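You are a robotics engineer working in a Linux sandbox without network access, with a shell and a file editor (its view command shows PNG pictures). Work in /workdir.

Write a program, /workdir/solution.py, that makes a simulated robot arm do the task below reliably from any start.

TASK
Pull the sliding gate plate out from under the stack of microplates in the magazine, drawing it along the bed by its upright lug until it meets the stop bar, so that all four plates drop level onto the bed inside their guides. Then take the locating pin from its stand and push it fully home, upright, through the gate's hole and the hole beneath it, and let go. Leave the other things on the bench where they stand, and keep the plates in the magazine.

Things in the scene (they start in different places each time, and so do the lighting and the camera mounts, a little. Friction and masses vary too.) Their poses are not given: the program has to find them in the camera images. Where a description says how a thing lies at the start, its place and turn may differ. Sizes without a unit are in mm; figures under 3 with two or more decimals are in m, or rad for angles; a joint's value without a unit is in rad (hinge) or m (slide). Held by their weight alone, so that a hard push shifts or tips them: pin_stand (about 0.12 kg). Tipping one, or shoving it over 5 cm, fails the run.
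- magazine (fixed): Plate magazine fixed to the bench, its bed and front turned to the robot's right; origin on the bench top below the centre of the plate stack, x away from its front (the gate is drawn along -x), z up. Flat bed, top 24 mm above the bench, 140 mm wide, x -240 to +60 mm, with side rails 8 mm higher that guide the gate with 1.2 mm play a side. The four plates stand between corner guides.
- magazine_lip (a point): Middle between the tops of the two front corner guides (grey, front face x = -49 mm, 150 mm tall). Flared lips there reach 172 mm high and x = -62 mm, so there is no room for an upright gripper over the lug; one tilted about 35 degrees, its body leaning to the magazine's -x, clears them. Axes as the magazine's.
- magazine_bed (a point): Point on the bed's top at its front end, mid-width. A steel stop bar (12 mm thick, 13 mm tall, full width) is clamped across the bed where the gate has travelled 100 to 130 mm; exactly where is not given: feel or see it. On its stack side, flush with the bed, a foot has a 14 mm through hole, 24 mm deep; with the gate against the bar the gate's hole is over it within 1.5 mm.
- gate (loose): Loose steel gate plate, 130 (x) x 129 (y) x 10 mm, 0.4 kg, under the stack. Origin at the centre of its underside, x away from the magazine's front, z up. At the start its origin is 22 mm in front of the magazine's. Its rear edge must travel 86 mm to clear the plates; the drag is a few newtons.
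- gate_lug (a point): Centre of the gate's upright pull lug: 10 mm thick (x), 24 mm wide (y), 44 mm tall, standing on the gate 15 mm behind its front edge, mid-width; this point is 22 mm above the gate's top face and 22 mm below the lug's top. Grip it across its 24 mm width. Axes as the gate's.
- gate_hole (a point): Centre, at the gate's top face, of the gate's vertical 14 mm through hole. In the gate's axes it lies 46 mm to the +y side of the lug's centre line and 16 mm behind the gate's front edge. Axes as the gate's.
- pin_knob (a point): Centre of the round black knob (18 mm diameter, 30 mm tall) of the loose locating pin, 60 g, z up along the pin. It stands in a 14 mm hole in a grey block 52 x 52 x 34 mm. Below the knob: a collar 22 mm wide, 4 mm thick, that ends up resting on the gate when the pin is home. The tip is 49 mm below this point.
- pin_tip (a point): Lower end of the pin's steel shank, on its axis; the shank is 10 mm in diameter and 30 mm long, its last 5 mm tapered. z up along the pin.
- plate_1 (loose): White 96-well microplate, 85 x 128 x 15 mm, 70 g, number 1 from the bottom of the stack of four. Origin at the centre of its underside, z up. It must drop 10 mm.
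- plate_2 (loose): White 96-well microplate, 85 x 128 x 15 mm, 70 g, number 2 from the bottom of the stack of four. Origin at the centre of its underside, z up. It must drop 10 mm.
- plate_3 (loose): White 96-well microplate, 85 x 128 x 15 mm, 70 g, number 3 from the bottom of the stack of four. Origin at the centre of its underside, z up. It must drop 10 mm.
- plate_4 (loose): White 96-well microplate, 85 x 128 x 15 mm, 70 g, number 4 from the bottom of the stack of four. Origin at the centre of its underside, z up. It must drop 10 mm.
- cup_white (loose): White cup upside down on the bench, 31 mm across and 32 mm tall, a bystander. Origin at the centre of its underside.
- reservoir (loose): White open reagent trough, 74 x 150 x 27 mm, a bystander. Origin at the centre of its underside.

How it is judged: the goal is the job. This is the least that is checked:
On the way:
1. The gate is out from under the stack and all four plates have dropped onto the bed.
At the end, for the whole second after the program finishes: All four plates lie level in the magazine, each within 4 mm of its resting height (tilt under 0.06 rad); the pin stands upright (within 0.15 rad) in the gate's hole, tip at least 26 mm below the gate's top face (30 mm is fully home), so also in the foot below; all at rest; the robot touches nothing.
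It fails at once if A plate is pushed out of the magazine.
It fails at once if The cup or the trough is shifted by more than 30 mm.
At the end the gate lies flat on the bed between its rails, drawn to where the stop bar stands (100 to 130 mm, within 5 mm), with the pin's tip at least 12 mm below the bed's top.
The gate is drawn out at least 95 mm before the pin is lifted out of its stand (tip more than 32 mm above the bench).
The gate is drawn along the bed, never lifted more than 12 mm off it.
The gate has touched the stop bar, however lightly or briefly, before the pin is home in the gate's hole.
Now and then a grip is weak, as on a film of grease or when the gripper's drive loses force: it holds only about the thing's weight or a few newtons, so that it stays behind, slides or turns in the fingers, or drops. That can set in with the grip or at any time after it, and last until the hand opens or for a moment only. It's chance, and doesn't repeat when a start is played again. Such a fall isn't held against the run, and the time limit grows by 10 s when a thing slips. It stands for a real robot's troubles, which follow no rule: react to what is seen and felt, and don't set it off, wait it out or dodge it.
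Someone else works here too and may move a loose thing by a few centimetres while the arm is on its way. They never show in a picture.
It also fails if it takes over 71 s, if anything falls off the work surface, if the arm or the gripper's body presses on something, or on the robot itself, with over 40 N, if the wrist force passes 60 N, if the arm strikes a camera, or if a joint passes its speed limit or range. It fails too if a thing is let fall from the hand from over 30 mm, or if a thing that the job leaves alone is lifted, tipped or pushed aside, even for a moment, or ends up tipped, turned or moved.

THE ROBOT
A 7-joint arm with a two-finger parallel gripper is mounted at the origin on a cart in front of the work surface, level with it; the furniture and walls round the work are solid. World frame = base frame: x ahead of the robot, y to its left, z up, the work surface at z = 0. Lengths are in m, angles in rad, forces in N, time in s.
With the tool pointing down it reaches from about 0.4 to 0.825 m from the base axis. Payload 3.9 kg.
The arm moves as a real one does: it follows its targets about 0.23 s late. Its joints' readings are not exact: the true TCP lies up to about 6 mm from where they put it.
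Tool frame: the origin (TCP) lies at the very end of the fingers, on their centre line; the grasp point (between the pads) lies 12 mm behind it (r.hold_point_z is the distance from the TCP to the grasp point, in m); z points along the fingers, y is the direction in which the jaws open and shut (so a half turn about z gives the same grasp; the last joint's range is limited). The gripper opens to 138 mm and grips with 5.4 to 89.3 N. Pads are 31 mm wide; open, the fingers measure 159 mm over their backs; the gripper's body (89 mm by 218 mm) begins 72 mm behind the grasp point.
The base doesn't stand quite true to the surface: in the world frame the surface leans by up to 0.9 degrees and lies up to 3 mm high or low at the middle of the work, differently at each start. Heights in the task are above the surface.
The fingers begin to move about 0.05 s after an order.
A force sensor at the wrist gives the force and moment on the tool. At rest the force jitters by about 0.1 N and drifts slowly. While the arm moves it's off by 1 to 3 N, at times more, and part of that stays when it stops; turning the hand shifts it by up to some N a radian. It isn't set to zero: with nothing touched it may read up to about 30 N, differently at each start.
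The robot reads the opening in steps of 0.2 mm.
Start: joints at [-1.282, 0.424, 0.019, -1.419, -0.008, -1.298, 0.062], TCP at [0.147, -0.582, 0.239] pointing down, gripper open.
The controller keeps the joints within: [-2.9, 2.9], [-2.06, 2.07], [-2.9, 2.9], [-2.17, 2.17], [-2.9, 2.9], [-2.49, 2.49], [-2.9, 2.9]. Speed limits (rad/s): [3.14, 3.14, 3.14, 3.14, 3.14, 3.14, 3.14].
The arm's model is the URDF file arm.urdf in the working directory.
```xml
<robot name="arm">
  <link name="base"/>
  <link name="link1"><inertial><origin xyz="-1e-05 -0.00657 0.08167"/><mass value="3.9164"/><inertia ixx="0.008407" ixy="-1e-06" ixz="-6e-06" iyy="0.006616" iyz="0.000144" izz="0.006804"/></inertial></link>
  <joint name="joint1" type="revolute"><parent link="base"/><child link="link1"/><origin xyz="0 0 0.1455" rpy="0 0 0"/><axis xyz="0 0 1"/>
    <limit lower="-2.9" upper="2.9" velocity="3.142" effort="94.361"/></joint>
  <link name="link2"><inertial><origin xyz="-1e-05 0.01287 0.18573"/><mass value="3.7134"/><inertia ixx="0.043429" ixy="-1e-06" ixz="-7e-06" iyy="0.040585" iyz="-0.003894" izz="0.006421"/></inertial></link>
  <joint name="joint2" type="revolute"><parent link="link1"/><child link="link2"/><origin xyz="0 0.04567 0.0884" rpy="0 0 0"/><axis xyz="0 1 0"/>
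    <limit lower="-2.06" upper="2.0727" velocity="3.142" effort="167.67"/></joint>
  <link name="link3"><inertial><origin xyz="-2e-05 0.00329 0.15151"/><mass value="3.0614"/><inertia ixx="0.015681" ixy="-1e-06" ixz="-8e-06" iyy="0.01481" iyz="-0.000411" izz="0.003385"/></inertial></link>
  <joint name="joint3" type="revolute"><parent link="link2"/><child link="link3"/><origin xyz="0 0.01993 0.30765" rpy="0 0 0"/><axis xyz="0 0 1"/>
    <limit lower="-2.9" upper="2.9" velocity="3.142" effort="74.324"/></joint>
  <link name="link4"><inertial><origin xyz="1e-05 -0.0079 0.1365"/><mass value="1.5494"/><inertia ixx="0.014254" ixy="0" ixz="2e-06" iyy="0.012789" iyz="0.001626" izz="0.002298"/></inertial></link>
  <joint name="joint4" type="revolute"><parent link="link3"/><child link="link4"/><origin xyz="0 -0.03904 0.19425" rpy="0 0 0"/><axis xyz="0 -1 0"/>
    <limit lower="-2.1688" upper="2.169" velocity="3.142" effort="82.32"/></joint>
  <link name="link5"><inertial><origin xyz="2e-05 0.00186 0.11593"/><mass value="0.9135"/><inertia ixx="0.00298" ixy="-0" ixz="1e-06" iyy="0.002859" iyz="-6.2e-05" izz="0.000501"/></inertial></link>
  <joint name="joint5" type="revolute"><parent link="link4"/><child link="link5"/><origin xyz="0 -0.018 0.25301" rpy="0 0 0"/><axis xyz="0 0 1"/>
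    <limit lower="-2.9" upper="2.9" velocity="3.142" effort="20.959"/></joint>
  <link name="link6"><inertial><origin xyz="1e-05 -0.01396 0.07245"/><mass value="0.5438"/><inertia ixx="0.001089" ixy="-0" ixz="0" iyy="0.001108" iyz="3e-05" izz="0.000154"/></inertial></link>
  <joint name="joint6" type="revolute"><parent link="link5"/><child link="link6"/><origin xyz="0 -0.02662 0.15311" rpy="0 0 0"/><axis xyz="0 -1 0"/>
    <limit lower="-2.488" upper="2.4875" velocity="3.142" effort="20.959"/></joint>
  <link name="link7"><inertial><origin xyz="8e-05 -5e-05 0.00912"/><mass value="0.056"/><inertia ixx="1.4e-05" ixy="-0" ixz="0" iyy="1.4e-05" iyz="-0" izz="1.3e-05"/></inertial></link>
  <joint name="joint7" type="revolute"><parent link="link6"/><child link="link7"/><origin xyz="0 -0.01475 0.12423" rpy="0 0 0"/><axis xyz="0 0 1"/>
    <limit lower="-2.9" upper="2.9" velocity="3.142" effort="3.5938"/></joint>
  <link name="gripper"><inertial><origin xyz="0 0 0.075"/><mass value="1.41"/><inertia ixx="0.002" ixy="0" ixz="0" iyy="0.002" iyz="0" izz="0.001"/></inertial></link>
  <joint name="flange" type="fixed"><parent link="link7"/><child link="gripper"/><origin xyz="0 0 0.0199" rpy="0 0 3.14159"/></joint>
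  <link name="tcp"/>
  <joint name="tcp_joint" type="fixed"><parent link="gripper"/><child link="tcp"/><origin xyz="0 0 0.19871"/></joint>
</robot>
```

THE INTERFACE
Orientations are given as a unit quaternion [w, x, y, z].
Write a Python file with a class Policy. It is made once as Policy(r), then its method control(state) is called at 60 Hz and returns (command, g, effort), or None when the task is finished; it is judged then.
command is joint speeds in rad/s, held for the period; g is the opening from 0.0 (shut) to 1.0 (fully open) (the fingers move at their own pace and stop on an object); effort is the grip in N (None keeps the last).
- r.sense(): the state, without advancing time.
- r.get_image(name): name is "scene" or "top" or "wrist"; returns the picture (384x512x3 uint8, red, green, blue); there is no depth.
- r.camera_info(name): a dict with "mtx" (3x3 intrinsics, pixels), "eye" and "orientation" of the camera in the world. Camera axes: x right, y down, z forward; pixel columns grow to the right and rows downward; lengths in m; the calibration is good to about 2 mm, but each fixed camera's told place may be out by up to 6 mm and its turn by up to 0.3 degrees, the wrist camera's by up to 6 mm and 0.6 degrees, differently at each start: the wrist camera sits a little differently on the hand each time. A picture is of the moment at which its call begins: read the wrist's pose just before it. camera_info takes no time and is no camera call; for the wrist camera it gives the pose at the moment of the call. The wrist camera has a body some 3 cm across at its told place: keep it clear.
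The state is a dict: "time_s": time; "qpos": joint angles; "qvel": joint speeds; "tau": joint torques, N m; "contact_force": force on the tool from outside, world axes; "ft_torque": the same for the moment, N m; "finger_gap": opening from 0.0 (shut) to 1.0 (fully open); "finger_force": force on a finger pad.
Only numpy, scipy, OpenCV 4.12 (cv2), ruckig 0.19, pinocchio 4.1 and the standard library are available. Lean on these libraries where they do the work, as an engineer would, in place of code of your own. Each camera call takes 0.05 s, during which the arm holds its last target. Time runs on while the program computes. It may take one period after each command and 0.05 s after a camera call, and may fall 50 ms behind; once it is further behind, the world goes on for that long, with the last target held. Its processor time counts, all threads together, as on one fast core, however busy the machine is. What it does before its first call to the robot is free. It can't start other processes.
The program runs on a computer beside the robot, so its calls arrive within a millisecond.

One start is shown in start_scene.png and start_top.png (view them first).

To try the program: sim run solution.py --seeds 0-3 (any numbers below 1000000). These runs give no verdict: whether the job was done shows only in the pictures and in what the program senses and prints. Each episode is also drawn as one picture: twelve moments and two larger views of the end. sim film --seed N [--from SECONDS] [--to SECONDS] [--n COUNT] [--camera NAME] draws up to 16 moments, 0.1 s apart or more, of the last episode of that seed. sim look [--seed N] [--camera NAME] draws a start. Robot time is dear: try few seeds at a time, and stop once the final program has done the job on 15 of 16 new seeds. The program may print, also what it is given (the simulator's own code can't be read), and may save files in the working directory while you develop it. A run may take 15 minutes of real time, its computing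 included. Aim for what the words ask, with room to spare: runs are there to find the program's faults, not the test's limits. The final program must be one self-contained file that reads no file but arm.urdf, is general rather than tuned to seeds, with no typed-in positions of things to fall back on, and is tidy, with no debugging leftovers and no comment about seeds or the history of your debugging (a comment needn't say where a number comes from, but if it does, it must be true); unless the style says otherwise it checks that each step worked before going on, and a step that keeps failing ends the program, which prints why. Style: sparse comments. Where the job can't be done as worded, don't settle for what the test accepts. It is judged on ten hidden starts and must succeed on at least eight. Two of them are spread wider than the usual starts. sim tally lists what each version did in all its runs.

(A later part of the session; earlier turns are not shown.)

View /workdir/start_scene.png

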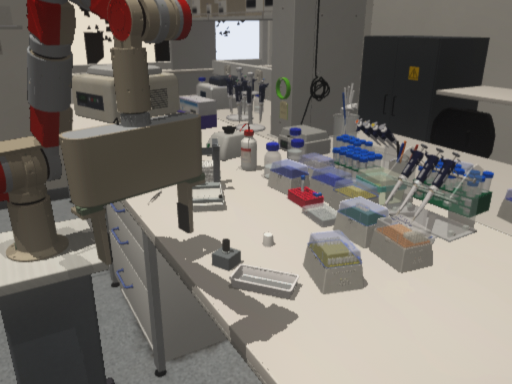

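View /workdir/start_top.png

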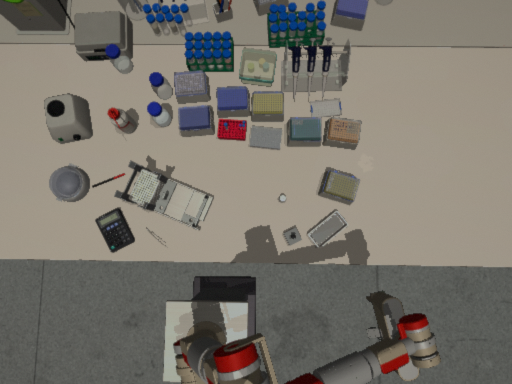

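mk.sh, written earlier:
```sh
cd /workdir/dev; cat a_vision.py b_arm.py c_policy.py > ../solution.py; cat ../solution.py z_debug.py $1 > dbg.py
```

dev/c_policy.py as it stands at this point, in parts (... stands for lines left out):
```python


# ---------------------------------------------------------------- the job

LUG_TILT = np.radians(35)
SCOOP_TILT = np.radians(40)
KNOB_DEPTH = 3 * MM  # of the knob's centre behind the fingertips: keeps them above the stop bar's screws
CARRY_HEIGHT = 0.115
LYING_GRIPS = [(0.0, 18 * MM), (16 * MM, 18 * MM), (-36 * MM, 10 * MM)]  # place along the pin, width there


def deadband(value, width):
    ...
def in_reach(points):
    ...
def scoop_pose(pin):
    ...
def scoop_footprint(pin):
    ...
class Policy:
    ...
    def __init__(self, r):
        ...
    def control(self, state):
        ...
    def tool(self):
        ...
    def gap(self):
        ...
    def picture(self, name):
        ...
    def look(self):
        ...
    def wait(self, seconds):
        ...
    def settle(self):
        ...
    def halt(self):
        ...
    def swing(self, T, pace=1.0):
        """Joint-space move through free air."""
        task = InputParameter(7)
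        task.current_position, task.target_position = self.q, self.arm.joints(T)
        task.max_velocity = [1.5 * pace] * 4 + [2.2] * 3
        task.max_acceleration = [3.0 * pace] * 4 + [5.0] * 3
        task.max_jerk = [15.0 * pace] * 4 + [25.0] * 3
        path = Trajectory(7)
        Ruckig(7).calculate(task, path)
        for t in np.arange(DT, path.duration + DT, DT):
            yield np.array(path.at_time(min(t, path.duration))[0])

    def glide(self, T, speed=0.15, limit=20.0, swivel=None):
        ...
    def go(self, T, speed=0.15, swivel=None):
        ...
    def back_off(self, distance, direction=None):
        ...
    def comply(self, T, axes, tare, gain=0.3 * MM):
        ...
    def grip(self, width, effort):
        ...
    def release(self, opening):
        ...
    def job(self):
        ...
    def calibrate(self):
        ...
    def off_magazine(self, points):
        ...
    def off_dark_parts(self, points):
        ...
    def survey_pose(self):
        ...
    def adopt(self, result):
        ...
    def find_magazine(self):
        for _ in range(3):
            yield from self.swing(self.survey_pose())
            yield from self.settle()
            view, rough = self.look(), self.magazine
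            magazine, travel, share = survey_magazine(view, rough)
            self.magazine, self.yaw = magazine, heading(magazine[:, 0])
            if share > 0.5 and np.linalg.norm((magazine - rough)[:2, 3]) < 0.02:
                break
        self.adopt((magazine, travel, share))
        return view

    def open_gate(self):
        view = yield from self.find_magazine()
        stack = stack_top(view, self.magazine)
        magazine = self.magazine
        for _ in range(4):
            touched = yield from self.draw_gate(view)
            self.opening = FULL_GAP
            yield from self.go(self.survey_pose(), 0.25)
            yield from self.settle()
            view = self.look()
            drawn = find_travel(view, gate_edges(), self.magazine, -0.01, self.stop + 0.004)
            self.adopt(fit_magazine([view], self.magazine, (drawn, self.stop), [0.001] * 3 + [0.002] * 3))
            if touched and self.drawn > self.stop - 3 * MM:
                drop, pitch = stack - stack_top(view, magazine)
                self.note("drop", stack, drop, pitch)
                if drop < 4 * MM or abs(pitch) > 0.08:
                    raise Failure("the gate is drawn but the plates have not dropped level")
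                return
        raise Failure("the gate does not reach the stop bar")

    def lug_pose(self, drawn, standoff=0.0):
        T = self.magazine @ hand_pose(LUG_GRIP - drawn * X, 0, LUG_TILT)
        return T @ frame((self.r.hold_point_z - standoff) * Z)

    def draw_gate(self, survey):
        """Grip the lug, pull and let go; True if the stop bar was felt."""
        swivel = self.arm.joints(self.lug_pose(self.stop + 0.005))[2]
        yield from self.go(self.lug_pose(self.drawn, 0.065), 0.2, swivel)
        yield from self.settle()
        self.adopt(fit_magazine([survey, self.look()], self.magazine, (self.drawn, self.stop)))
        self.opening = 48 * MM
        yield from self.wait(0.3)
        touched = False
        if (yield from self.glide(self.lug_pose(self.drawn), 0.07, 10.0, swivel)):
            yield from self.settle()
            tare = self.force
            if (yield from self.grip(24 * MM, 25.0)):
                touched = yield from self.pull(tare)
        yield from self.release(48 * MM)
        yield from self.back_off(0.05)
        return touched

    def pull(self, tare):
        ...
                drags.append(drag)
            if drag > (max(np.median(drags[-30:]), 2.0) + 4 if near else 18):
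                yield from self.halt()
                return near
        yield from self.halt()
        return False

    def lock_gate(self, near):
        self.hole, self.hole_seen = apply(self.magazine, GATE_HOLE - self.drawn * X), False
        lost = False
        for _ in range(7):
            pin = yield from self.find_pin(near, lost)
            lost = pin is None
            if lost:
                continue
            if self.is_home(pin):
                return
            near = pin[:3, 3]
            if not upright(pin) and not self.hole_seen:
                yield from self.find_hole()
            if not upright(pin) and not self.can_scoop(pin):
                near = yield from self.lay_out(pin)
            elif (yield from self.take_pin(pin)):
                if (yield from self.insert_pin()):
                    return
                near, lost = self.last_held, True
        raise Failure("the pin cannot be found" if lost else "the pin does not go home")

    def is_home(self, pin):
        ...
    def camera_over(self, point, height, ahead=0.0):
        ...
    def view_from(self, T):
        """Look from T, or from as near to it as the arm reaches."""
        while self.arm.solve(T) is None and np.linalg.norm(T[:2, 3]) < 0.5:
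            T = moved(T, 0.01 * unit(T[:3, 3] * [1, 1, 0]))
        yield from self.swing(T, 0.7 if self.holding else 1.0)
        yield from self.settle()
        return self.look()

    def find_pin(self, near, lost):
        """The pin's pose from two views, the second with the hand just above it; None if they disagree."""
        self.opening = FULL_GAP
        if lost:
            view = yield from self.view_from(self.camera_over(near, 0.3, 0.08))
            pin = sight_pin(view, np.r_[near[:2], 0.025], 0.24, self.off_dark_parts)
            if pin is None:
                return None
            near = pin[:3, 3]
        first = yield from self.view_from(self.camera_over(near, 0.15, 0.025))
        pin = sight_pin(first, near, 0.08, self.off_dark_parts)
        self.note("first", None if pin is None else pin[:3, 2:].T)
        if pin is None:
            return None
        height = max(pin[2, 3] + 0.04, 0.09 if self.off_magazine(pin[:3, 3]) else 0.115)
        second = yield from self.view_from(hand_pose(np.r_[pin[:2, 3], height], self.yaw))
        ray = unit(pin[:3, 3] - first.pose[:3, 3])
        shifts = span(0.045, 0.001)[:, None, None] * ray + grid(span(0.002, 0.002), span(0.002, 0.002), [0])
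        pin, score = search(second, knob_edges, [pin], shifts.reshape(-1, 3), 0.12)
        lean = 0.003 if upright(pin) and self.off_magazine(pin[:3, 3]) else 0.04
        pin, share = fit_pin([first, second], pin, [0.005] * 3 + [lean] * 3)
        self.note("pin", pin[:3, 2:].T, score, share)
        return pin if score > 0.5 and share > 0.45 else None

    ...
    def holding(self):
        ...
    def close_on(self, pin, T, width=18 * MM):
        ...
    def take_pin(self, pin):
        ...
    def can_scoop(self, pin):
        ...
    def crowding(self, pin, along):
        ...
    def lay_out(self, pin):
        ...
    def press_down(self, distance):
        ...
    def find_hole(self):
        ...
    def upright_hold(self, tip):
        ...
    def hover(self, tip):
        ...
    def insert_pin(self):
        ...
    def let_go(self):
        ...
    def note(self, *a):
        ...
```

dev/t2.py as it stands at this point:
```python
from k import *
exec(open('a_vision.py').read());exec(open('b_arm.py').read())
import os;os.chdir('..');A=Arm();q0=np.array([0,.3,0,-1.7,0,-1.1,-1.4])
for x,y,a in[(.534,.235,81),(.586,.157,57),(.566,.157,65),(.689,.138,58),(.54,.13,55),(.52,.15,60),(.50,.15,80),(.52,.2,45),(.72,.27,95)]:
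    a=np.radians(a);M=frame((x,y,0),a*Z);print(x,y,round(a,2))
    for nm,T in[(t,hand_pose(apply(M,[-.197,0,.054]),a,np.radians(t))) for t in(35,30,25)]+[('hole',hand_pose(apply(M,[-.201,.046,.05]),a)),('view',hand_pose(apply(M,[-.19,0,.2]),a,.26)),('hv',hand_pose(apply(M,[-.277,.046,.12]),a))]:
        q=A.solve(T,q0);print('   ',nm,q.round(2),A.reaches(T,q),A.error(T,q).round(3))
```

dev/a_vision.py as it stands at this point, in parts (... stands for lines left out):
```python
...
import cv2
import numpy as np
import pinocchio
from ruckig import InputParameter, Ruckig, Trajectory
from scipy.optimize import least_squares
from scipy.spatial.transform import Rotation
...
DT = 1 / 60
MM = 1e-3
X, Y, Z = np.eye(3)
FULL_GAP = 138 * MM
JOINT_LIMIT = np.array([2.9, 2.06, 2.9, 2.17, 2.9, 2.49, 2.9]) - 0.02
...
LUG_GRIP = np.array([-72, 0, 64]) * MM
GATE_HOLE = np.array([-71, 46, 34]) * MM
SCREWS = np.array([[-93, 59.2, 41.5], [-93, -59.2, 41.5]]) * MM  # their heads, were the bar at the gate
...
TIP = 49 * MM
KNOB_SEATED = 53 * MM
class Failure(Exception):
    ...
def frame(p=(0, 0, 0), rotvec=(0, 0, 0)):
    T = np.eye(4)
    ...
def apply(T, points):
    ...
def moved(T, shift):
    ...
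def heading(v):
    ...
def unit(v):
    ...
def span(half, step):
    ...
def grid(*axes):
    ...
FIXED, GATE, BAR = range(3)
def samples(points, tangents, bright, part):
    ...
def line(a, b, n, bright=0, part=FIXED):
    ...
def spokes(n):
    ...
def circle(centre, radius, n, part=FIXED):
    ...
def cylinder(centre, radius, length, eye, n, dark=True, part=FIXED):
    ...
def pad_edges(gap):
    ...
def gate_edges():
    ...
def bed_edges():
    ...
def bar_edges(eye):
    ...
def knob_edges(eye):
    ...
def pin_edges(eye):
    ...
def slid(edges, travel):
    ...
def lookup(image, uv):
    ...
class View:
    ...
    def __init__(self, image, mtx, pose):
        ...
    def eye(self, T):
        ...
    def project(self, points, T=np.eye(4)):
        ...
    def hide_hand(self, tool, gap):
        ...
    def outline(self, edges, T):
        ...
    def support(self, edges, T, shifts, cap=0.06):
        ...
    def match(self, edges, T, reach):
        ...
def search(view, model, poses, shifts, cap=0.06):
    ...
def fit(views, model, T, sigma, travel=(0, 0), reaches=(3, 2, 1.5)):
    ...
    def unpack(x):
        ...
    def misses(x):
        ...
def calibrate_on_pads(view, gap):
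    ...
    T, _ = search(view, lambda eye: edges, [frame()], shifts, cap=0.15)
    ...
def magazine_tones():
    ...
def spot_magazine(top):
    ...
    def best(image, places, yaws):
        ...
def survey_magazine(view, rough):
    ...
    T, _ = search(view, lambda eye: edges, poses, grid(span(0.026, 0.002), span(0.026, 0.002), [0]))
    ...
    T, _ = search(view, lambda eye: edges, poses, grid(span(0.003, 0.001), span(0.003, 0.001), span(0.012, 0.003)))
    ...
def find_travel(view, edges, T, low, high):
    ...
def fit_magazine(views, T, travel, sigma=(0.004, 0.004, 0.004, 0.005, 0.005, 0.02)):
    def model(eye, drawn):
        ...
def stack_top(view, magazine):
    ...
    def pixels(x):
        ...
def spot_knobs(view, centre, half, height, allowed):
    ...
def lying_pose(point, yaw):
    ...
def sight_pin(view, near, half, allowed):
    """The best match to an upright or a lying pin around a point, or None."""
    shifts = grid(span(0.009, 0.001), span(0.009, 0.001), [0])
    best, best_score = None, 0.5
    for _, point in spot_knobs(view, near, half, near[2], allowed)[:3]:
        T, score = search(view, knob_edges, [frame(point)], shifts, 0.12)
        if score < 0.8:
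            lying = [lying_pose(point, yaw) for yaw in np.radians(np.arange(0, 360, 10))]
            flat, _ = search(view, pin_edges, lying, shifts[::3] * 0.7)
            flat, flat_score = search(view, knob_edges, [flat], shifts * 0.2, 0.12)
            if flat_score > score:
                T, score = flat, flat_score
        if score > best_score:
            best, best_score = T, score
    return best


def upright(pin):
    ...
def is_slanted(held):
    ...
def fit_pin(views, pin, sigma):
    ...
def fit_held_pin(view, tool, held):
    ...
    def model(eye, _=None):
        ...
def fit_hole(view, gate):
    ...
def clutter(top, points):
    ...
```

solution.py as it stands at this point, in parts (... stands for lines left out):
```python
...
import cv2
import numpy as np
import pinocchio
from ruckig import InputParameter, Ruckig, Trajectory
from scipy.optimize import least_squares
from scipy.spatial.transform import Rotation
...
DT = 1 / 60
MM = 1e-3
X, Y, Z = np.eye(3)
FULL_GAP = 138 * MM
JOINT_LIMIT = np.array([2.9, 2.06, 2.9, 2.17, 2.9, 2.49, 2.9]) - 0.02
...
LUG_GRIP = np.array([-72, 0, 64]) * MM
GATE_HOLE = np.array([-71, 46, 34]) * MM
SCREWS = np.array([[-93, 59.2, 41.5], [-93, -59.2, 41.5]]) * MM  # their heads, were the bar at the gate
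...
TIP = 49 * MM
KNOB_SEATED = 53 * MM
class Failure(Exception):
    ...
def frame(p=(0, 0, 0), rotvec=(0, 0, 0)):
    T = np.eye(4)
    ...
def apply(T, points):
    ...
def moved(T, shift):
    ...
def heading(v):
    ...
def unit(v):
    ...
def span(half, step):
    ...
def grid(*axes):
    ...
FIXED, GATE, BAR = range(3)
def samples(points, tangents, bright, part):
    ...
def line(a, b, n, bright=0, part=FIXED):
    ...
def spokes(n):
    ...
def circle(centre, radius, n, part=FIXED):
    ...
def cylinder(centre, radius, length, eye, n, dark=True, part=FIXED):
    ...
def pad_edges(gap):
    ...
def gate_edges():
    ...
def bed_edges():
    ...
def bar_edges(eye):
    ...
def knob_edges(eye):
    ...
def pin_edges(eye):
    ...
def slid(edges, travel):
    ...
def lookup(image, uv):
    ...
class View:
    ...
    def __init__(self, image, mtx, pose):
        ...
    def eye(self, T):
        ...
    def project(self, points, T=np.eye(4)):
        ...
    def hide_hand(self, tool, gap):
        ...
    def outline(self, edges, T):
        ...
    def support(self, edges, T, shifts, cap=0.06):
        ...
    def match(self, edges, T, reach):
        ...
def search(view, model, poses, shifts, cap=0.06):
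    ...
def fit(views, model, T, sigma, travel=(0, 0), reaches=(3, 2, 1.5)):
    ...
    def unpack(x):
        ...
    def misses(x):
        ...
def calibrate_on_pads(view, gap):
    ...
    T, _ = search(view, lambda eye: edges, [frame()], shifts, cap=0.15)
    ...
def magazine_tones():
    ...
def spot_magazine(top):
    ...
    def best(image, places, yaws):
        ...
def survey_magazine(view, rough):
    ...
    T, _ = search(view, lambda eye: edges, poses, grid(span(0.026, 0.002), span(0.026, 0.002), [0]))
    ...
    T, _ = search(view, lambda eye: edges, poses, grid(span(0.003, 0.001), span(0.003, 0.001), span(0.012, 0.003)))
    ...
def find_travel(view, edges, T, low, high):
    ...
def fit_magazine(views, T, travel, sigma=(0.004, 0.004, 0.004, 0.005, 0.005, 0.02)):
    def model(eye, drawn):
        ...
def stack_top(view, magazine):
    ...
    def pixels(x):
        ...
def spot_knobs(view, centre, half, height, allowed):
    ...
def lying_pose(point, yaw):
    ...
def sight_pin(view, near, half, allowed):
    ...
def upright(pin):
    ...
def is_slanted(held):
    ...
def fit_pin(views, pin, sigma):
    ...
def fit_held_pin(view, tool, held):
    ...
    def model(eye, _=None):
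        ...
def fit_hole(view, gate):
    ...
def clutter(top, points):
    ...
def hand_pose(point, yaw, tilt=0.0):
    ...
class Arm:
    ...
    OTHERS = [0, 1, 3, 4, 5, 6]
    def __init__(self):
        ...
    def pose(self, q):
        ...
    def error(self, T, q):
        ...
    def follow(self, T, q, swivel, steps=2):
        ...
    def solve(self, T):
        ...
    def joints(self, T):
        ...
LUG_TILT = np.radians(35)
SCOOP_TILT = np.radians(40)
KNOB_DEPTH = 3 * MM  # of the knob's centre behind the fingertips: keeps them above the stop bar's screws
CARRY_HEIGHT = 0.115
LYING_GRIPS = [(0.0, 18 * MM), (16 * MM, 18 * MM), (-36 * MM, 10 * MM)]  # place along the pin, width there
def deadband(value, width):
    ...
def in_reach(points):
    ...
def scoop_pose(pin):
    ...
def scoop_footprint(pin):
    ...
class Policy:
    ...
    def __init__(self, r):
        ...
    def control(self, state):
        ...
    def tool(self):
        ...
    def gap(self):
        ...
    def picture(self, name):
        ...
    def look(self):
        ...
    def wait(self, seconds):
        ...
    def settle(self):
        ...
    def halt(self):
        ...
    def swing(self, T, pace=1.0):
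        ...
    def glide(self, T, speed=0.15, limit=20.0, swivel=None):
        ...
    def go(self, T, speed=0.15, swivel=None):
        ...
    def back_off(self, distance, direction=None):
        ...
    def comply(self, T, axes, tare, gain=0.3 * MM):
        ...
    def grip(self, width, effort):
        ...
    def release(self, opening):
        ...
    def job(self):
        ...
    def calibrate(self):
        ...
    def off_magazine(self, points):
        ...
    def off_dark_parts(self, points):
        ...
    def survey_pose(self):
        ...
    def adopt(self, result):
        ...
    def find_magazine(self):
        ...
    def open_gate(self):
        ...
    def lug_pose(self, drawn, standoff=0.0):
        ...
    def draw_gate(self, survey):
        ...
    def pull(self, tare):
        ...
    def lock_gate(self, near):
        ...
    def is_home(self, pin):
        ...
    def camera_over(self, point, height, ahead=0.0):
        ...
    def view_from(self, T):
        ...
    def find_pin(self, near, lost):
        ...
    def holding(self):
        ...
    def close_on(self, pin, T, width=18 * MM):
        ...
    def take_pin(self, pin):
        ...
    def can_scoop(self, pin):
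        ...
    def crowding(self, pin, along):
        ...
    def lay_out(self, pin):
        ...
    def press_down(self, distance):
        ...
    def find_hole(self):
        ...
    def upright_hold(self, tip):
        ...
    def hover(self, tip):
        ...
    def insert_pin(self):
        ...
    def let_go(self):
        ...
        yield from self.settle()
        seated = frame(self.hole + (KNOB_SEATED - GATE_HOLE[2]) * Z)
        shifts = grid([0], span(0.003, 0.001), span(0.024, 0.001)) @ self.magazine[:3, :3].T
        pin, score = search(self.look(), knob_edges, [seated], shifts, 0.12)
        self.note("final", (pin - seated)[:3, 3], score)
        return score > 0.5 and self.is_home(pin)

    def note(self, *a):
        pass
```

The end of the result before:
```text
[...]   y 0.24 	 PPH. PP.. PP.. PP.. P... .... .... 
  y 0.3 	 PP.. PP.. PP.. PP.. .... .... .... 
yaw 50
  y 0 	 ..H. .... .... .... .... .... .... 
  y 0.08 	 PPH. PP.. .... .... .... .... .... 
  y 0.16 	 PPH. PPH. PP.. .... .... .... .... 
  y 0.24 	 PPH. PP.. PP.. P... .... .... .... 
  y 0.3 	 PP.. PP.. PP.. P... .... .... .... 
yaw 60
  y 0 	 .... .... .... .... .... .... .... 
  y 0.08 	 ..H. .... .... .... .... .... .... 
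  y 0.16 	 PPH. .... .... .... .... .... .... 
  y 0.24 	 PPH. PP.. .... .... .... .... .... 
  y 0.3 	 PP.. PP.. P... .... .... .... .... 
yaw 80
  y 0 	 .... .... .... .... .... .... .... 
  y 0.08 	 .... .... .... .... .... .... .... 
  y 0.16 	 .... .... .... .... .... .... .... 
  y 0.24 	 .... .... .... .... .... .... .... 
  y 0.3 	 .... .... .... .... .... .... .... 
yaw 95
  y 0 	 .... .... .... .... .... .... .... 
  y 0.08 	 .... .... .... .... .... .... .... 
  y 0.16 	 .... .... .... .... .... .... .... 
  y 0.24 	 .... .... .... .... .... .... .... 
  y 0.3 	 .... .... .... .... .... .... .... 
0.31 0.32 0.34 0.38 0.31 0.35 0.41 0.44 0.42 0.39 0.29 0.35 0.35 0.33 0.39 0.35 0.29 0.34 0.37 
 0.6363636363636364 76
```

```bash
cd /workdir/dev; python3 - <<'E'
s=open('c_policy.py').read()
def rep(a,b):
    global s
    assert a in s,a
    s=s.replace(a,b)
rep('''SCOOP_TILT =''','''LUG_TILT_CLEAR = np.radians(12)  # enough once the gate is drawn CLEAR_OF_LIPS
CLEAR_OF_LIPS = 28 * MM
SCOOP_TILT =''')
a=s.index('    def lug_pose');b=s.index('    def lock_gate')
s=s[:a]+'''    def lug_pose(self, drawn, tilt, standoff=0.0):
        T = self.magazine @ hand_pose(LUG_GRIP - drawn * X, 0, tilt)
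        return T @ frame((self.r.hold_point_z - standoff) * Z)

    def draw_gate(self, survey):
        """Grip the lug, pull and let go; True if the stop bar was felt.

        Where the tilted hand cannot reach the bar, one call draws the lug clear and the next does the rest."""
        tilt, partway = LUG_TILT, False
        if self.arm.solve(self.lug_pose(self.stop + 0.005, tilt)) is None:
            partway = self.drawn < CLEAR_OF_LIPS
            tilt = LUG_TILT if partway else LUG_TILT_CLEAR
        end = CLEAR_OF_LIPS + 0.007 if partway else self.stop + 0.005
        swivel = self.arm.joints(self.lug_pose(end, tilt))[2]
        yield from self.go(self.lug_pose(self.drawn, tilt, 0.065), 0.2, swivel)
        yield from self.settle()
        self.adopt(fit_magazine([survey, self.look()], self.magazine, (self.drawn, self.stop)))
        self.opening = 48 * MM
        yield from self.wait(0.3)
        touched = False
        if (yield from self.glide(self.lug_pose(self.drawn, tilt), 0.07, 10.0, swivel)):
            yield from self.settle()
            tare = self.force
            if (yield from self.grip(24 * MM, 25.0)):
                touched = yield from self.pull(tare, (end if partway else self.stop + 0.03) - self.drawn)
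        yield from self.release(48 * MM)
        yield from self.back_off(0.05)
        return touched

    def pull(self, tare, farthest):
        """Draw along the bed, creeping near the bar, until the force steps up or the lug is lost."""
        axes = self.magazine[:3, :3].T
        T, start = self.arm.pose(self.q), self.tool[:3, 3]
        room, sent, speed, drags = self.stop - self.drawn, 0.0, 0.0, [0.0]
        while sent < farthest and self.gap > 20 * MM:
            speed = min(speed + 0.15 * DT, np.clip(2.0 * (room - 0.004 - sent), 0.006, 0.045))
            sent += speed * DT
            T = self.comply(moved(T, -speed * DT * axes[0]), axes[1:], tare)
            yield self.arm.follow(T, self.q, self.q[2])
            drag = axes[0] @ (self.force - tare)
            near = axes[0] @ (start - self.tool[:3, 3]) > room - 0.005
            if not near:
                drags.append(drag)
            if drag > (max(np.median(drags[-30:]), 2.0) + 4 if near else 18):
                yield from self.halt()
                return near
        yield from self.wait(0.5)
        return False

'''+s[b:]
rep('''        for t in np.arange(DT, path.duration + DT, DT):
            yield np.array(path.at_time(min(t, path.duration))[0])
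''','''        tare = self.force
        for t in np.arange(DT, path.duration + DT, DT):
            yield np.array(path.at_time(min(t, path.duration))[0])
            if np.linalg.norm(self.force - tare) > 30:
                yield from self.halt()
                raise Failure("the hand ran into something")
''')
rep('''            yield from self.swing(self.survey_pose())
            yield from self.settle()
            view, rough = self.look(), self.magazine
''','''            rough = self.magazine
            view = yield from self.view_from(self.survey_pose())
''')
rep('''        for _ in range(4):
            touched''','''        for _ in range(5):
            touched''')
rep('''            view = yield from self.view_from(self.camera_over(near, 0.3, 0.08))
            pin = sight_pin(view, np.r_[near[:2], 0.025], 0.24, self.off_dark_parts)
            if pin is None:
                return None
            near = pin[:3, 3]
''','''            near = yield from self.scan_for_pin(near)
''')
rep('''    def find_pin(''','''    def scan_for_pin(self, near):
        for aside in (0, -0.2, 0.2):
            centre = np.r_[near[0], near[1] + aside, 0.025]
            view = yield from self.view_from(self.camera_over(centre, 0.3, 0.08))
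            pin = sight_pin(view, centre, 0.24, self.off_dark_parts)
            if pin is not None:
                return pin[:3, 3]
        raise Failure("the pin cannot be found")

    def find_pin(''')
rep('''"the pin cannot be found" if lost else "the pin does not go home"''','''"the pin is not home after repeated tries"''')
rep("score > 0.5 and share > 0.45 else None","score > 0.6 and share > 0.45 else None")
open('c_policy.py','w').write(s)
s=open('a_vision.py').read()
rep("best, best_score = None, 0.5","best, best_score = None, 0.6")
open('a_vision.py','w').write(s)
E
cat > z_mix.py <<'E'

_Q = Policy
class Policy(_Q):
    t0 = t1 = None
    def lock_gate(self, near):
        return (yield from super().lock_gate(near + [.02, .035, 0]))
    def draw_gate(self, survey):
        self.mode = int(self.magazine[0, 3] > .6) if not hasattr(self, 'mode') else self.mode
        if self.mode == 1 and not hasattr(self, 'patched'):
            self.patched = solve = self.arm.solve
            far = self.lug_pose(self.stop + .005, LUG_TILT)
            self.arm.solve = lambda T: None if abs(T - far).max() < .01 else solve(T)
        return (yield from super().draw_gate(survey))
    def control(self, state):
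        out = super().control(state)
        if out is None: return out
        t, ph = state['time_s'], self.log[-1][2]
        if self.t0 is None and 'pull' in ph and self.mode == 0: self.t0 = t + 1.5
        if self.t0 is not None and 0 < t - self.t0 < .9: return out[0], 27 / 138, out[2]
        if self.t1 is None and 'find_hole' in ph: self.t1 = t + .6
        if self.t1 is not None and 0 < t - self.t1 < .045: return out[0], 18.2 / 138, 5.4
        return out
E
sh mk.sh z_mix.py; cd ..; sim run dev/dbg.py --seeds 10-11 | grep -v -e 'picture:' | sed 's/(forces smoothed.*limit)//'
```

```text
seed 10: ran (43.84 s, 0.68 s of it while the program computed)
  peaks : {'wrist_N': 8.92, 'joint_speed': 0.49}
  printed:
    3.1 mag [0.6637 0.1497 0.    ] [-0.0018  0.0097  1.0329] [-0.0008  0.1127] 0.77
    5.1 mag [ 0.6648  0.1493 -0.0031] [0.0089 0.0121 1.0281] [0.0001 0.1134] 0.73
    12.5 mag [ 0.664   0.1494 -0.0019] [0.009  0.0139 1.0284] [0.0343 0.1129] 0.88
    14.6 mag [ 0.6644  0.149  -0.0031] [0.0093 0.0121 1.0262] [0.0348 0.1129] 0.78
    25.0 mag [ 0.6641  0.1494 -0.0015] [0.0095 0.0135 1.0275] [0.1133 0.1126] 0.8
    25.0 drop [ 0.0899 -0.011 ] 0.0102721054084869 0.003152083269142913
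    27.3 first [[ 0.     0.     1.   ]
     [ 0.565 -0.357  0.053]]
    28.4 pin [[ 0.0014 -0.0003  1.    ]
     [ 0.5651 -0.3575  0.0504]] 1.0 0.99
    30.2 last [ 0.5651 -0.358   0.0504] 1.0
    34.5 hole [0.5282 0.0155 0.035 ] 0.6842105263157895
    34.5 held [-0.0025  0.0003 -1.      0.0011 -0.0002 -0.0025]
    36.1 held [-0.003   0.0004 -1.      0.001  -0.0003 -0.0025]
    40.0 depth 0.031107838943139614 0.031132019913022876
    42.4 final [ 0.0008 -0.0005 -0.002 ] 1.0
    Done: the gate is drawn, the plates are down and the pin is home.
seed 11: ran (45.88 s, 0.65 s of it while the program computed)
  peaks : {'wrist_N': 9.93, 'joint_speed': 0.51}
  printed:
    2.9 mag [ 0.5897  0.0989 -0.0042] [-0.0006  0.0054  0.965 ] [0.0001 0.123 ] 0.7
    4.8 mag [ 0.5888  0.0998 -0.0068] [-0.0009  0.0129  0.97  ] [0.0003 0.1235] 0.7
    13.9 mag [ 0.5896  0.0991 -0.0071] [-0.0008  0.0132  0.968 ] [0.0527 0.1236] 0.59
    16.4 mag [ 0.5894  0.0998 -0.0102] [-0.0049  0.0144  0.9684] [0.0542 0.1244] 0.67
    26.5 mag [ 0.5904  0.0992 -0.01  ] [-0.0053  0.0144  0.9679] [0.124  0.1246] 0.64
    26.5 drop [0.0881 0.0086] 0.010046247806741113 0.006900196002271599
    29.1 first [[ 0.     0.     1.   ]
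     [ 0.431 -0.403  0.053]]
    30.6 pin [[-0.0002  0.0007  1.    ]
     [ 0.4309 -0.4035  0.0479]] 1.0 0.9897959183673469
    32.4 last [ 0.4304 -0.4035  0.0479] 1.0
    36.7 hole [ 0.4407 -0.0339  0.0268] 0.6973684210526315
    36.7 held [-0.0058 -0.     -1.     -0.0008 -0.0001 -0.0019]
    38.4 held [-0.008  -0.     -1.     -0.0009 -0.0001 -0.0019]
    42.1 depth 0.029940779271515117 0.03002560980058535
    44.5 final [-0.    -0.    -0.003] 1.0
    Done: the gate is drawn, the plates are down and the pin is home.
2 run
```

```bash
cd /workdir/dev; cp c_policy.py c_policy_notes.py; python3 - <<'E'
import re
s=open('c_policy.py').read()
s=s.replace('''
    def note(self, *a):
        pass
''','')
s=re.sub(r' *self\.note\(.*\)\n','',s)
open('c_policy.py','w').write(s)
E
sh mk.sh; cd ..; awk 'length>120{print FILENAME": "FNR}' solution.py; python3 -m pyflakes solution.py 2>&1|head; sed -n '1,45p;420,960p' solution.py
```

```text
solution.py: 862
"""Draw the gate from under a microplate stack to its stop bar, then lock it with the pin."""
import cv2
import numpy as np
import pinocchio
from ruckig import InputParameter, Ruckig, Trajectory
from scipy.optimize import least_squares
from scipy.spatial.transform import Rotation

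cv2.setNumThreads(1)

DT = 1 / 60
MM = 1e-3
X, Y, Z = np.eye(3)
FULL_GAP = 138 * MM
JOINT_LIMIT = np.array([2.9, 2.06, 2.9, 2.17, 2.9, 2.49, 2.9]) - 0.02

# In the magazine's frame, with the gate not yet drawn.
LUG_GRIP = np.array([-72, 0, 64]) * MM
GATE_HOLE = np.array([-71, 46, 34]) * MM
SCREWS = np.array([[-93, 59.2, 41.5], [-93, -59.2, 41.5]]) * MM  # their heads, were the bar at the gate

# The pin's frame is at the knob's centre, z along the pin towards the knob's top.
TIP = 49 * MM
KNOB_SEATED = 53 * MM


class Failure(Exception):
    pass


def frame(p=(0, 0, 0), rotvec=(0, 0, 0)):
    T = np.eye(4)
    T[:3, :3] = pinocchio.exp3(np.array(rotvec, float))
    T[:3, 3] = p
    return T


def apply(T, points):
    return np.asarray(points) @ T[:3, :3].T + T[:3, 3]


def moved(T, shift):
    return frame(shift) @ T


    gate, _, share = fit([view], lambda *_: gate_edges(), gate, [0.003, 0.003, 0.001, 0.002, 0.002, 0.01])
    rim = circle(GATE_HOLE / MM, 7, 40)
    gate, _, _ = fit([view], lambda *_: rim, gate, [0.001, 0.001] + [1e-5] * 4, reaches=(2, 1.5))
    return apply(gate, GATE_HOLE), share


def clutter(top, points):
    """Share of the points that the top view shows on or beside the outline of something."""
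    edges = cv2.morphologyEx(top.tone, cv2.MORPH_GRADIENT, np.ones((5, 5))) > 0.15
    return lookup(edges.astype(np.float32), top.project(points)).mean(-1)


# ---------------------------------------------------------------- kinematics

def hand_pose(point, yaw, tilt=0.0):
    """Tool pointing down with its camera side towards yaw, its body leaning away from there by tilt."""
    return frame(point, yaw * Z) @ frame(rotvec=-tilt * Y) @ frame(rotvec=np.pi * X)


class Arm:
    """Joint 3 (the elbow's swivel) is chosen, and the other six follow the tool."""

    OTHERS = [0, 1, 3, 4, 5, 6]

    def __init__(self):
        self.model = pinocchio.buildModelFromUrdf("arm.urdf")
        self.data = self.model.createData()
        self.tcp = self.model.getFrameId("tcp")

    def pose(self, q):
        pinocchio.framesForwardKinematics(self.model, self.data, q)
        return self.data.oMf[self.tcp].homogeneous.copy()

    def error(self, T, q):
        now = self.pose(q)
        return np.r_[T[:3, 3] - now[:3, 3], pinocchio.log3(T[:3, :3] @ now[:3, :3].T)]

    def follow(self, T, q, swivel, steps=2):
        q = q.copy()
        q[2] = swivel
        for _ in range(steps):
            J = pinocchio.computeFrameJacobian(self.model, self.data, q, self.tcp,
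                                               pinocchio.LOCAL_WORLD_ALIGNED)[:, self.OTHERS]
            dq = J.T @ np.linalg.solve(J @ J.T + 1e-6 * np.eye(6), self.error(T, q))
            q[self.OTHERS] += dq / max(1, abs(dq).max() / 0.3)
            q = np.clip(q, -JOINT_LIMIT, JOINT_LIMIT)
        return q

    def solve(self, T):
        """Joints for T with the least swivel that keeps the elbow off its limit, or None."""
        base = heading(T[:3, 3])
        turn = (base - heading(np.cross(T[:3, 1], -Z)) + np.pi) % (2 * np.pi) - np.pi
        q = np.array([base, 0.4, 0, -1.7, 0, -1.0, turn])
        for swivel in np.arange(0, -1.3, -0.1):
            q = self.follow(T, q, swivel, 15)
            if q[3] > -2.09 and abs(q[6]) < 2.8 and np.linalg.norm(self.error(T, q)) < 1e-4:
                return q
        return None

    def joints(self, T):
        q = self.solve(T)
        if q is None:
            raise Failure(f"the hand cannot reach {T[:3, 3].round(3)}")
        return q


# ---------------------------------------------------------------- the job

LUG_TILT = np.radians(35)
LUG_TILT_CLEAR = np.radians(12)  # enough once the gate is drawn CLEAR_OF_LIPS
CLEAR_OF_LIPS = 28 * MM
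SCOOP_TILT = np.radians(40)
KNOB_DEPTH = 3 * MM  # of the knob's centre behind the fingertips: keeps them above the stop bar's screws
CARRY_HEIGHT = 0.115
LYING_GRIPS = [(0.0, 18 * MM), (16 * MM, 18 * MM), (-36 * MM, 10 * MM)]  # place along the pin, width there


def deadband(value, width):
    return value - np.clip(value, -width, width)


def in_reach(points):
    radius = np.linalg.norm(points[..., :2], axis=-1)
    return (radius > 0.32) & (radius < 0.85)


def scoop_pose(pin):
    """Slanted grip on a lying pin's knob, from which the hand can turn it upright."""
    yaw = heading(pin[:, 2])
    return hand_pose(apply(frame(pin[:3, 3], yaw * Z), (-0.007, 0, 0.003)), yaw, -SCOOP_TILT)


def scoop_footprint(pin):
    """The bench under the fingers and under the hand's body in that grip."""
    fingers = grid(np.arange(-0.06, 0.07, 0.01), span(0.04, 0.01), [0])
    body = grid(np.arange(0.08, 0.22, 0.02), span(0.12, 0.02), [0.04])
    return apply(frame(pin[:3, 3] * [1, 1, 0], heading(pin[:, 2]) * Z), np.vstack([fingers, body]))


class Policy:
    """The job is a generator that yields one joint target per control period."""

    def __init__(self, r):
        self.r, self.arm = r, Arm()
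        self.q, self.rests, self.refused = None, 0, []
        self.opening, self.effort = FULL_GAP, 25.0
        self.steps = self.job()

    def control(self, state):
        self.state = state
        if self.q is None:
            self.q, self.force = np.array(state["qpos"]), np.array(state["contact_force"])
        self.force = (self.force + state["contact_force"]) / 2
        if self.holding:
            self.last_held = self.tool[:3, 3]
        try:
            speed = (next(self.steps) - self.q) / DT
        except StopIteration:
            return None
        except Failure as why:
            print("Giving up:", why)
            return None
        speed /= max(1, abs(speed).max() / 2.5)
        self.q = self.q + speed * DT
        return speed, self.opening / FULL_GAP, self.effort

    # -------- sensing

    @property
    def tool(self):
        return self.arm.pose(self.state["qpos"])

    @property
    def gap(self):
        return self.state["finger_gap"] * FULL_GAP

    def picture(self, name):
        self.state = self.r.sense()
        info = self.r.camera_info(name)
        pose = frame(info["eye"], Rotation.from_quat(np.roll(info["orientation"], -1)).as_rotvec())
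        return View(self.r.get_image(name), np.array(info["mtx"]), pose)

    def look(self):
        view = self.picture("wrist")
        view.pose = self.tool @ self.camera
        view.hide_hand(self.tool, self.gap)
        return view

    # -------- motion

    def wait(self, seconds):
        for _ in range(round(seconds / DT)):
            yield self.q

    def settle(self):
        """Let the arm catch up in free air, then trim the offset between its targets and its readings."""
        yield from self.wait(0.45)
        calm = 0
        for _ in range(60):
            calm = calm + 1 if abs(self.state["qvel"]).max() < 0.012 else 0
            if calm >= 5:
                break
            yield self.q
        self.rests += 1
        self.q = self.q + (self.state["qpos"] - self.q) / min(self.rests, 3)

    def halt(self):
        """Take back the part of the target that the arm has not yet followed."""
        here = np.array(self.state["qpos"])
        for _ in range(12):
            yield here

    def swing(self, T, pace=1.0):
        """Joint-space move through free air."""
        task = InputParameter(7)
        task.current_position, task.target_position = self.q, self.arm.joints(T)
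        task.max_velocity = [1.5 * pace] * 4 + [2.2] * 3
        task.max_acceleration = [3.0 * pace] * 4 + [5.0] * 3
        task.max_jerk = [15.0 * pace] * 4 + [25.0] * 3
        path = Trajectory(7)
        Ruckig(7).calculate(task, path)
        tare = self.force
        for t in np.arange(DT, path.duration + DT, DT):
            yield np.array(path.at_time(min(t, path.duration))[0])
            if np.linalg.norm(self.force - tare) > 30:
                yield from self.halt()
                raise Failure("the hand ran into something")

    def glide(self, T, speed=0.15, limit=20.0, swivel=None):
        """Straight move; stops and returns False if the wrist force changes by more than limit."""
        start, first, tare = self.arm.pose(self.q), self.q[2], self.force
        last = self.arm.joints(T)[2] if swivel is None else swivel
        shift, turn = np.split(self.arm.error(T, self.q), 2)
        seconds = 0.25 + max(np.linalg.norm(shift) / speed, np.linalg.norm(turn) / 0.8, abs(last - first) / 0.7)
        count = round(seconds / DT)
        for u in np.arange(1, count + 1) / count:
            u = u * u * (3 - 2 * u)
            goal = frame(rotvec=u * turn) @ start
            goal[:3, 3] = start[:3, 3] + u * shift
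            yield self.arm.follow(goal, self.q, first + u * (last - first))
            if np.linalg.norm(self.force - tare) > limit:
                yield from self.halt()
                return False
        return True

    def go(self, T, speed=0.15, swivel=None):
        if not (yield from self.glide(T, speed, 20.0, swivel)):
            raise Failure("the hand ran into something")

    def back_off(self, distance, direction=None):
        """Retreat, slowly at first: the joints stick as they reverse and throw the hand sideways."""
        T = self.arm.pose(self.q)
        direction = -T[:3, 2] if direction is None else direction
        yield from self.glide(moved(T, min(distance, 0.008) * direction), 0.015, 35.0, self.q[2])
        if distance > 0.008:
            yield from self.glide(moved(T, distance * direction), 0.1, 35.0, self.q[2])

    def comply(self, T, axes, tare, gain=0.3 * MM):
        """T moved for one period along the given axes (rows), the way the wrist force pushes."""
        push = deadband(axes @ (self.force - tare), 2.0)
        return moved(T, np.clip(gain * push, -0.008, 0.008) @ axes * DT)

    def grip(self, width, effort):
        """Close the jaws, giving way sideways; True if they hold something of that width."""
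        T, tare = self.arm.pose(self.q), self.force
        self.opening, self.effort = 0.0, effort
        gaps = []
        while len(gaps) < 90 and (len(gaps) < 25 or gaps[-18] - gaps[-1] > 0.3 * MM):
            T = self.comply(T, T[:3, 1:2].T, tare)
            gaps.append(self.gap)
            yield self.arm.follow(T, self.q, self.q[2])
        return abs(self.gap - width) < 3 * MM

    def release(self, opening):
        self.opening = opening
        yield from self.wait(0.4)

    # -------- steps

    def job(self):
        yield from self.calibrate()
        self.top = self.picture("top")
        self.magazine, score = spot_magazine(self.top)
        if score < 0.6:
            raise Failure("the magazine is not in sight")
        self.yaw = heading(self.magazine[:, 0])
        knobs = spot_knobs(self.top, (0.55, 0), 0.6, KNOB_SEATED, self.off_magazine)
        if not knobs:
            raise Failure("the pin is not in sight")
        yield from self.open_gate()
        yield from self.lock_gate(knobs[0][1])
        print("Done: the gate is drawn, the plates are down and the pin is home.")

    def calibrate(self):
        for _ in range(3):
            yield from self.wait(0.1)
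            view = self.picture("wrist")
            view.pose = np.linalg.inv(self.tool) @ view.pose
            self.camera, share = calibrate_on_pads(view, self.gap)
            if share > 0.6:
                return
        raise Failure("the wrist camera does not see the finger pads")

    def off_magazine(self, points):
        x, y, _ = np.moveaxis(apply(np.linalg.inv(self.magazine), points), -1, 0)
        return in_reach(points) & ((abs(x + 0.08) > 0.18) | (abs(y) > 0.09))

    def off_dark_parts(self, points):
        local = apply(np.linalg.inv(self.magazine), points)[..., :2]
        on_screw = np.linalg.norm(local[..., None, :] - (SCREWS - self.stop * X)[:, :2], axis=-1).min(-1) < 0.011
        return in_reach(points) & ~on_screw & (abs(local) > [0.075, 0.1]).any(-1)

    def survey_pose(self):
        return hand_pose(apply(self.magazine, (-0.16, 0, 0.26)), self.yaw, 0.3)

    def adopt(self, result):
        magazine, travel, share = result
        if share < 0.45:
            raise Failure("the magazine does not match its pictures")
        self.magazine, (self.drawn, self.stop) = magazine, travel
        self.yaw = heading(magazine[:, 0])

    def find_magazine(self):
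        for _ in range(3):
            rough = self.magazine
            view = yield from self.view_from(self.survey_pose())
            magazine, travel, share = survey_magazine(view, rough)
            self.magazine, self.yaw = magazine, heading(magazine[:, 0])
            if share > 0.5 and np.linalg.norm((magazine - rough)[:2, 3]) < 0.02:
                break
        self.adopt((magazine, travel, share))
        return view

    def open_gate(self):
        view = yield from self.find_magazine()
        stack = stack_top(view, self.magazine)
        magazine = self.magazine
        for _ in range(5):
            touched = yield from self.draw_gate(view)
            self.opening = FULL_GAP
            yield from self.go(self.survey_pose(), 0.25)
            yield from self.settle()
            view = self.look()
            drawn = find_travel(view, gate_edges(), self.magazine, -0.01, self.stop + 0.004)
            self.adopt(fit_magazine([view], self.magazine, (drawn, self.stop), [0.001] * 3 + [0.002] * 3))
            if touched and self.drawn > self.stop - 3 * MM:
                drop, pitch = stack - stack_top(view, magazine)
                if drop < 4 * MM or abs(pitch) > 0.08:
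                    raise Failure("the gate is drawn but the plates have not dropped level")
                return
        raise Failure("the gate does not reach the stop bar")

    def lug_pose(self, drawn, tilt, standoff=0.0):
        T = self.magazine @ hand_pose(LUG_GRIP - drawn * X, 0, tilt)
        return T @ frame((self.r.hold_point_z - standoff) * Z)

    def draw_gate(self, survey):
        """Grip the lug, pull and let go; True if the stop bar was felt.

        Where the tilted hand cannot reach the bar, one call draws the lug clear and the next does the rest."""
        tilt, partway = LUG_TILT, False
        if self.arm.solve(self.lug_pose(self.stop + 0.005, tilt)) is None:
            partway = self.drawn < CLEAR_OF_LIPS
            tilt = LUG_TILT if partway else LUG_TILT_CLEAR
        end = CLEAR_OF_LIPS + 0.007 if partway else self.stop + 0.005
        swivel = self.arm.joints(self.lug_pose(end, tilt))[2]
        yield from self.go(self.lug_pose(self.drawn, tilt, 0.065), 0.2, swivel)
        yield from self.settle()
        self.adopt(fit_magazine([survey, self.look()], self.magazine, (self.drawn, self.stop)))
        self.opening = 48 * MM
        yield from self.wait(0.3)
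        touched = False
        if (yield from self.glide(self.lug_pose(self.drawn, tilt), 0.07, 10.0, swivel)):
            yield from self.settle()
            tare = self.force
            if (yield from self.grip(24 * MM, 25.0)):
                touched = yield from self.pull(tare, (end if partway else self.stop + 0.03) - self.drawn)
        yield from self.release(48 * MM)
        yield from self.back_off(0.05)
        return touched

    def pull(self, tare, farthest):
        """Draw along the bed, creeping near the bar, until the force steps up or the lug is lost."""
        axes = self.magazine[:3, :3].T
        T, start = self.arm.pose(self.q), self.tool[:3, 3]
        room, sent, speed, drags = self.stop - self.drawn, 0.0, 0.0, [0.0]
        while sent < farthest and self.gap > 20 * MM:
            speed = min(speed + 0.15 * DT, np.clip(2.0 * (room - 0.004 - sent), 0.006, 0.045))
            sent += speed * DT
            T = self.comply(moved(T, -speed * DT * axes[0]), axes[1:], tare)
            yield self.arm.follow(T, self.q, self.q[2])
            drag = axes[0] @ (self.force - tare)
            near = axes[0] @ (start - self.tool[:3, 3]) > room - 0.005
            if not near:
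                drags.append(drag)
            if drag > (max(np.median(drags[-30:]), 2.0) + 4 if near else 18):
                yield from self.halt()
                return near
        yield from self.wait(0.5)
        return False

    def lock_gate(self, near):
        self.hole, self.hole_seen = apply(self.magazine, GATE_HOLE - self.drawn * X), False
        lost = False
        for _ in range(7):
            pin = yield from self.find_pin(near, lost)
            lost = pin is None
            if lost:
                continue
            if self.is_home(pin):
                return
            near = pin[:3, 3]
            if not upright(pin) and not self.hole_seen:
                yield from self.find_hole()
            if not upright(pin) and not self.can_scoop(pin):
                near = yield from self.lay_out(pin)
            elif (yield from self.take_pin(pin)):
                if (yield from self.insert_pin()):
                    return
                near, lost = self.last_held, True
        raise Failure("the pin is not home after repeated tries")

    def is_home(self, pin):
        offset = pin[:3, 3] - self.hole - (KNOB_SEATED - GATE_HOLE[2]) * Z
        return pin[2, 2] > 0.98 and np.linalg.norm(offset[:2]) < 5 * MM and -0.014 < offset[2] < 0.007

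    def camera_over(self, point, height, ahead=0.0):
        T = hand_pose((point[0], point[1], height), self.yaw)
        return moved(T, T[:3, :2] @ ([ahead, 0] - self.camera[:2, 3]))

    def view_from(self, T):
        """Look from T, or from as near to it as the arm reaches."""
        while self.arm.solve(T) is None and np.linalg.norm(T[:2, 3]) < 0.5:
            T = moved(T, 0.01 * unit(T[:3, 3] * [1, 1, 0]))
        yield from self.swing(T, 0.7 if self.holding else 1.0)
        yield from self.settle()
        return self.look()

    def scan_for_pin(self, near):
        for aside in (0, -0.2, 0.2):
            centre = np.r_[near[0], near[1] + aside, 0.025]
            view = yield from self.view_from(self.camera_over(centre, 0.3, 0.08))
            pin = sight_pin(view, centre, 0.24, self.off_dark_parts)
            if pin is not None:
                return pin[:3, 3]
        raise Failure("the pin cannot be found")

    def find_pin(self, near, lost):
        """The pin's pose from two views, the second with the hand just above it; None if they disagree."""
        self.opening = FULL_GAP
        if lost:
            near = yield from self.scan_for_pin(near)
        first = yield from self.view_from(self.camera_over(near, 0.15, 0.025))
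        pin = sight_pin(first, near, 0.08, self.off_dark_parts)
        if pin is None:
            return None
        height = max(pin[2, 3] + 0.04, 0.09 if self.off_magazine(pin[:3, 3]) else 0.115)
        second = yield from self.view_from(hand_pose(np.r_[pin[:2, 3], height], self.yaw))
        ray = unit(pin[:3, 3] - first.pose[:3, 3])
        shifts = span(0.045, 0.001)[:, None, None] * ray + grid(span(0.002, 0.002), span(0.002, 0.002), [0])
        pin, score = search(second, knob_edges, [pin], shifts.reshape(-1, 3), 0.12)
        lean = 0.003 if upright(pin) and self.off_magazine(pin[:3, 3]) else 0.04
        pin, share = fit_pin([first, second], pin, [0.005] * 3 + [lean] * 3)
        return pin if score > 0.6 and share > 0.45 else None

    @property
    def holding(self):
        return self.opening == 0 and self.gap > 6 * MM

    def close_on(self, pin, T, width=18 * MM):
        """Come down on the pin with the hand at T, check that it is still there and lift it."""
        roomy = upright(pin) and self.off_magazine(pin[:3, 3])
        self.opening = 70 * MM if roomy else width + 14 * MM
        if not roomy:
            yield from self.swing(moved(T, max(CARRY_HEIGHT - T[2, 3], 0.04) * Z))
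            yield from self.go(moved(T, 0.035 * Z))
        arrived = yield from self.glide(T, 0.05, 6.0)
        if not arrived:
            yield from self.back_off(0.002, Z)
        yield from self.settle()
        ok = self.tool[2, 3] < T[2, 3] + 0.006
        if ok and roomy:
            pin, score = search(self.look(), knob_edges, [pin], grid(span(0.003, 0.0005), span(0.003, 0.0005), [0]), 0.12)
            ok = score > 0.55
        if ok:
            held = np.linalg.inv(self.tool) @ pin
            self.held = frame(held[:3, 3] * [1, 0, 1], np.arctan2(held[0, 2], held[2, 2]) * Y)
            opening = self.opening
            ok = yield from self.grip(width, 30.0)
            if not ok:
                yield from self.release(opening)
        yield from self.back_off(max(CARRY_HEIGHT - self.tool[2, 3], 0.04), Z)
        yield from self.wait(0.2)
        return ok and self.holding

    def take_pin(self, pin):
        T = hand_pose(pin[:3, 3] - KNOB_DEPTH * Z, self.yaw) if upright(pin) else scoop_pose(pin)
        return (yield from self.close_on(pin, T))

    def can_scoop(self, pin):
        T = scoop_pose(pin)
        return (self.off_magazine(scoop_footprint(pin)).mean() > 0.97 and clutter(self.top, scoop_footprint(pin)) < 0.12
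                and self.arm.solve(T) is not None and self.arm.solve(moved(T, 0.1 * Z)) is not None)

    def crowding(self, pin, along):
        """How much is in the way of fingers that straddle a lying pin at that place, from 0 to 1."""
        fingers = apply(pin, grid([0], [-0.026, -0.018, 0.018, 0.026], along + span(0.015, 0.005)))
        x, y, _ = apply(np.linalg.inv(self.magazine), fingers).T
        return (clutter(self.top, fingers) + np.mean((abs(x + 0.09) < 0.15) & (abs(y) < 0.07))) / 2

    def lay_out(self, pin):
        """Move a lying pin to a free spot and heading at which it can be scooped; returns where it is."""
        pin = lying_pose(pin[:3, 3], heading(pin[:, 2]))
        along, width = min(LYING_GRIPS, key=lambda grip: self.refused.count(grip[0]) + self.crowding(pin, grip[0]))
        point, outward = apply(pin, along * Z) - 0.005 * Z, unit(np.cross(Z, pin[:3, 3]))
        lifts = [frame(point, lean * outward) @ hand_pose((0, 0, 0), heading(pin[:, 2]) + flip)
                 for lean in (0, 0.12, 0.25) for flip in (0, np.pi)]
        lifts = [T for T in lifts if self.arm.solve(T) is not None]
        spots = [lying_pose(np.r_[place, self.magazine[2, 3] + 0.01], yaw)
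                 for place in pin[:2, 3] + grid(span(0.28, 0.04), span(0.28, 0.04)) for yaw in span(2.0, 0.4)]
        spots = [spot for spot in spots if 0.42 < np.linalg.norm(spot[:2, 3]) < 0.7]
        costs = clutter(self.top, np.array([scoop_footprint(spot) for spot in spots]))
        costs += [0.2 * np.linalg.norm(spot[:3, 3] - pin[:3, 3]) for spot in spots]
        for spot in (spots[i] for i in np.argsort(costs)[:100] if self.can_scoop(spots[i])):
            for lift in lifts:
                place = spot @ np.linalg.inv(pin) @ lift
                if self.arm.solve(place) is None:
                    continue
                if not (yield from self.close_on(pin, lift, width)):
                    self.refused.append(along)
                    return pin[:3, 3]
                yield from self.swing(moved(place, 0.09 * Z), 0.7)
                yield from self.go(moved(place, 0.012 * Z))
                yield from self.settle()
                yield from self.press_down(0.022)
                yield from self.release(width + 14 * MM)
                yield from self.back_off(0.07, Z)
                return self.last_held * [1, 1, 0] + spot[2, 3] * Z
        raise Failure("there is no room to pick up the fallen pin")

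    def press_down(self, distance):
        """Lower what is held, giving way sideways, until contact or for the distance."""
        T, tare, floor = self.arm.pose(self.q), self.force, self.tool[2, 3] - distance
        while self.holding and self.tool[2, 3] > floor and T[2, 3] > floor - 0.015 and (self.force - tare)[2] < 5:
            speed = np.clip(T[2, 3] - floor, 0.009, 0.017)
            T = self.comply(moved(T, -speed * DT * Z), np.array([X, Y]), tare)
            yield self.arm.follow(T, self.q, self.q[2])
        yield from self.halt()

    def find_hole(self):
        view = yield from self.view_from(self.camera_over(self.hole, CARRY_HEIGHT))
        self.hole, share = fit_hole(view, self.magazine @ frame(-self.drawn * X))
        if share < 0.35:
            raise Failure("the gate's hole is no longer at the stop bar")
        self.hole_seen = True
        return view

    def upright_hold(self, tip):
        """Tool pose that holds the pin upright with its tip at the given point."""
        poses = [frame(tip + TIP * Z, (self.yaw + np.pi + turn) * Z) @ np.linalg.inv(self.held)
                 for turn in (0, 0.18, 0.35)]
        return next((T for T in poses if self.arm.solve(moved(T, -0.04 * Z)) is not None), poses[0])

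    def hover(self, tip):
        """Bring the pin's tip to the point, allowing for any slip seen on arrival."""
        for _ in range(3):
            if not self.holding:
                break
            yield from self.go(self.upright_hold(tip), 0.1)
            yield from self.settle()
            aimed, self.held = self.held, fit_held_pin(self.look(), self.tool, self.held)
            shift = apply(self.tool @ self.held, -TIP * Z) - apply(self.tool @ aimed, -TIP * Z)
            if np.linalg.norm(shift[:2]) < 1 * MM:
                break

    def insert_pin(self):
        """Push the held pin into the gate's hole and let go; True if it is then seen to be home."""
        if is_slanted(self.held):
            view = yield from self.view_from(self.upright_hold(self.hole + 0.05 * Z))
        else:
            view = yield from self.find_hole()
```

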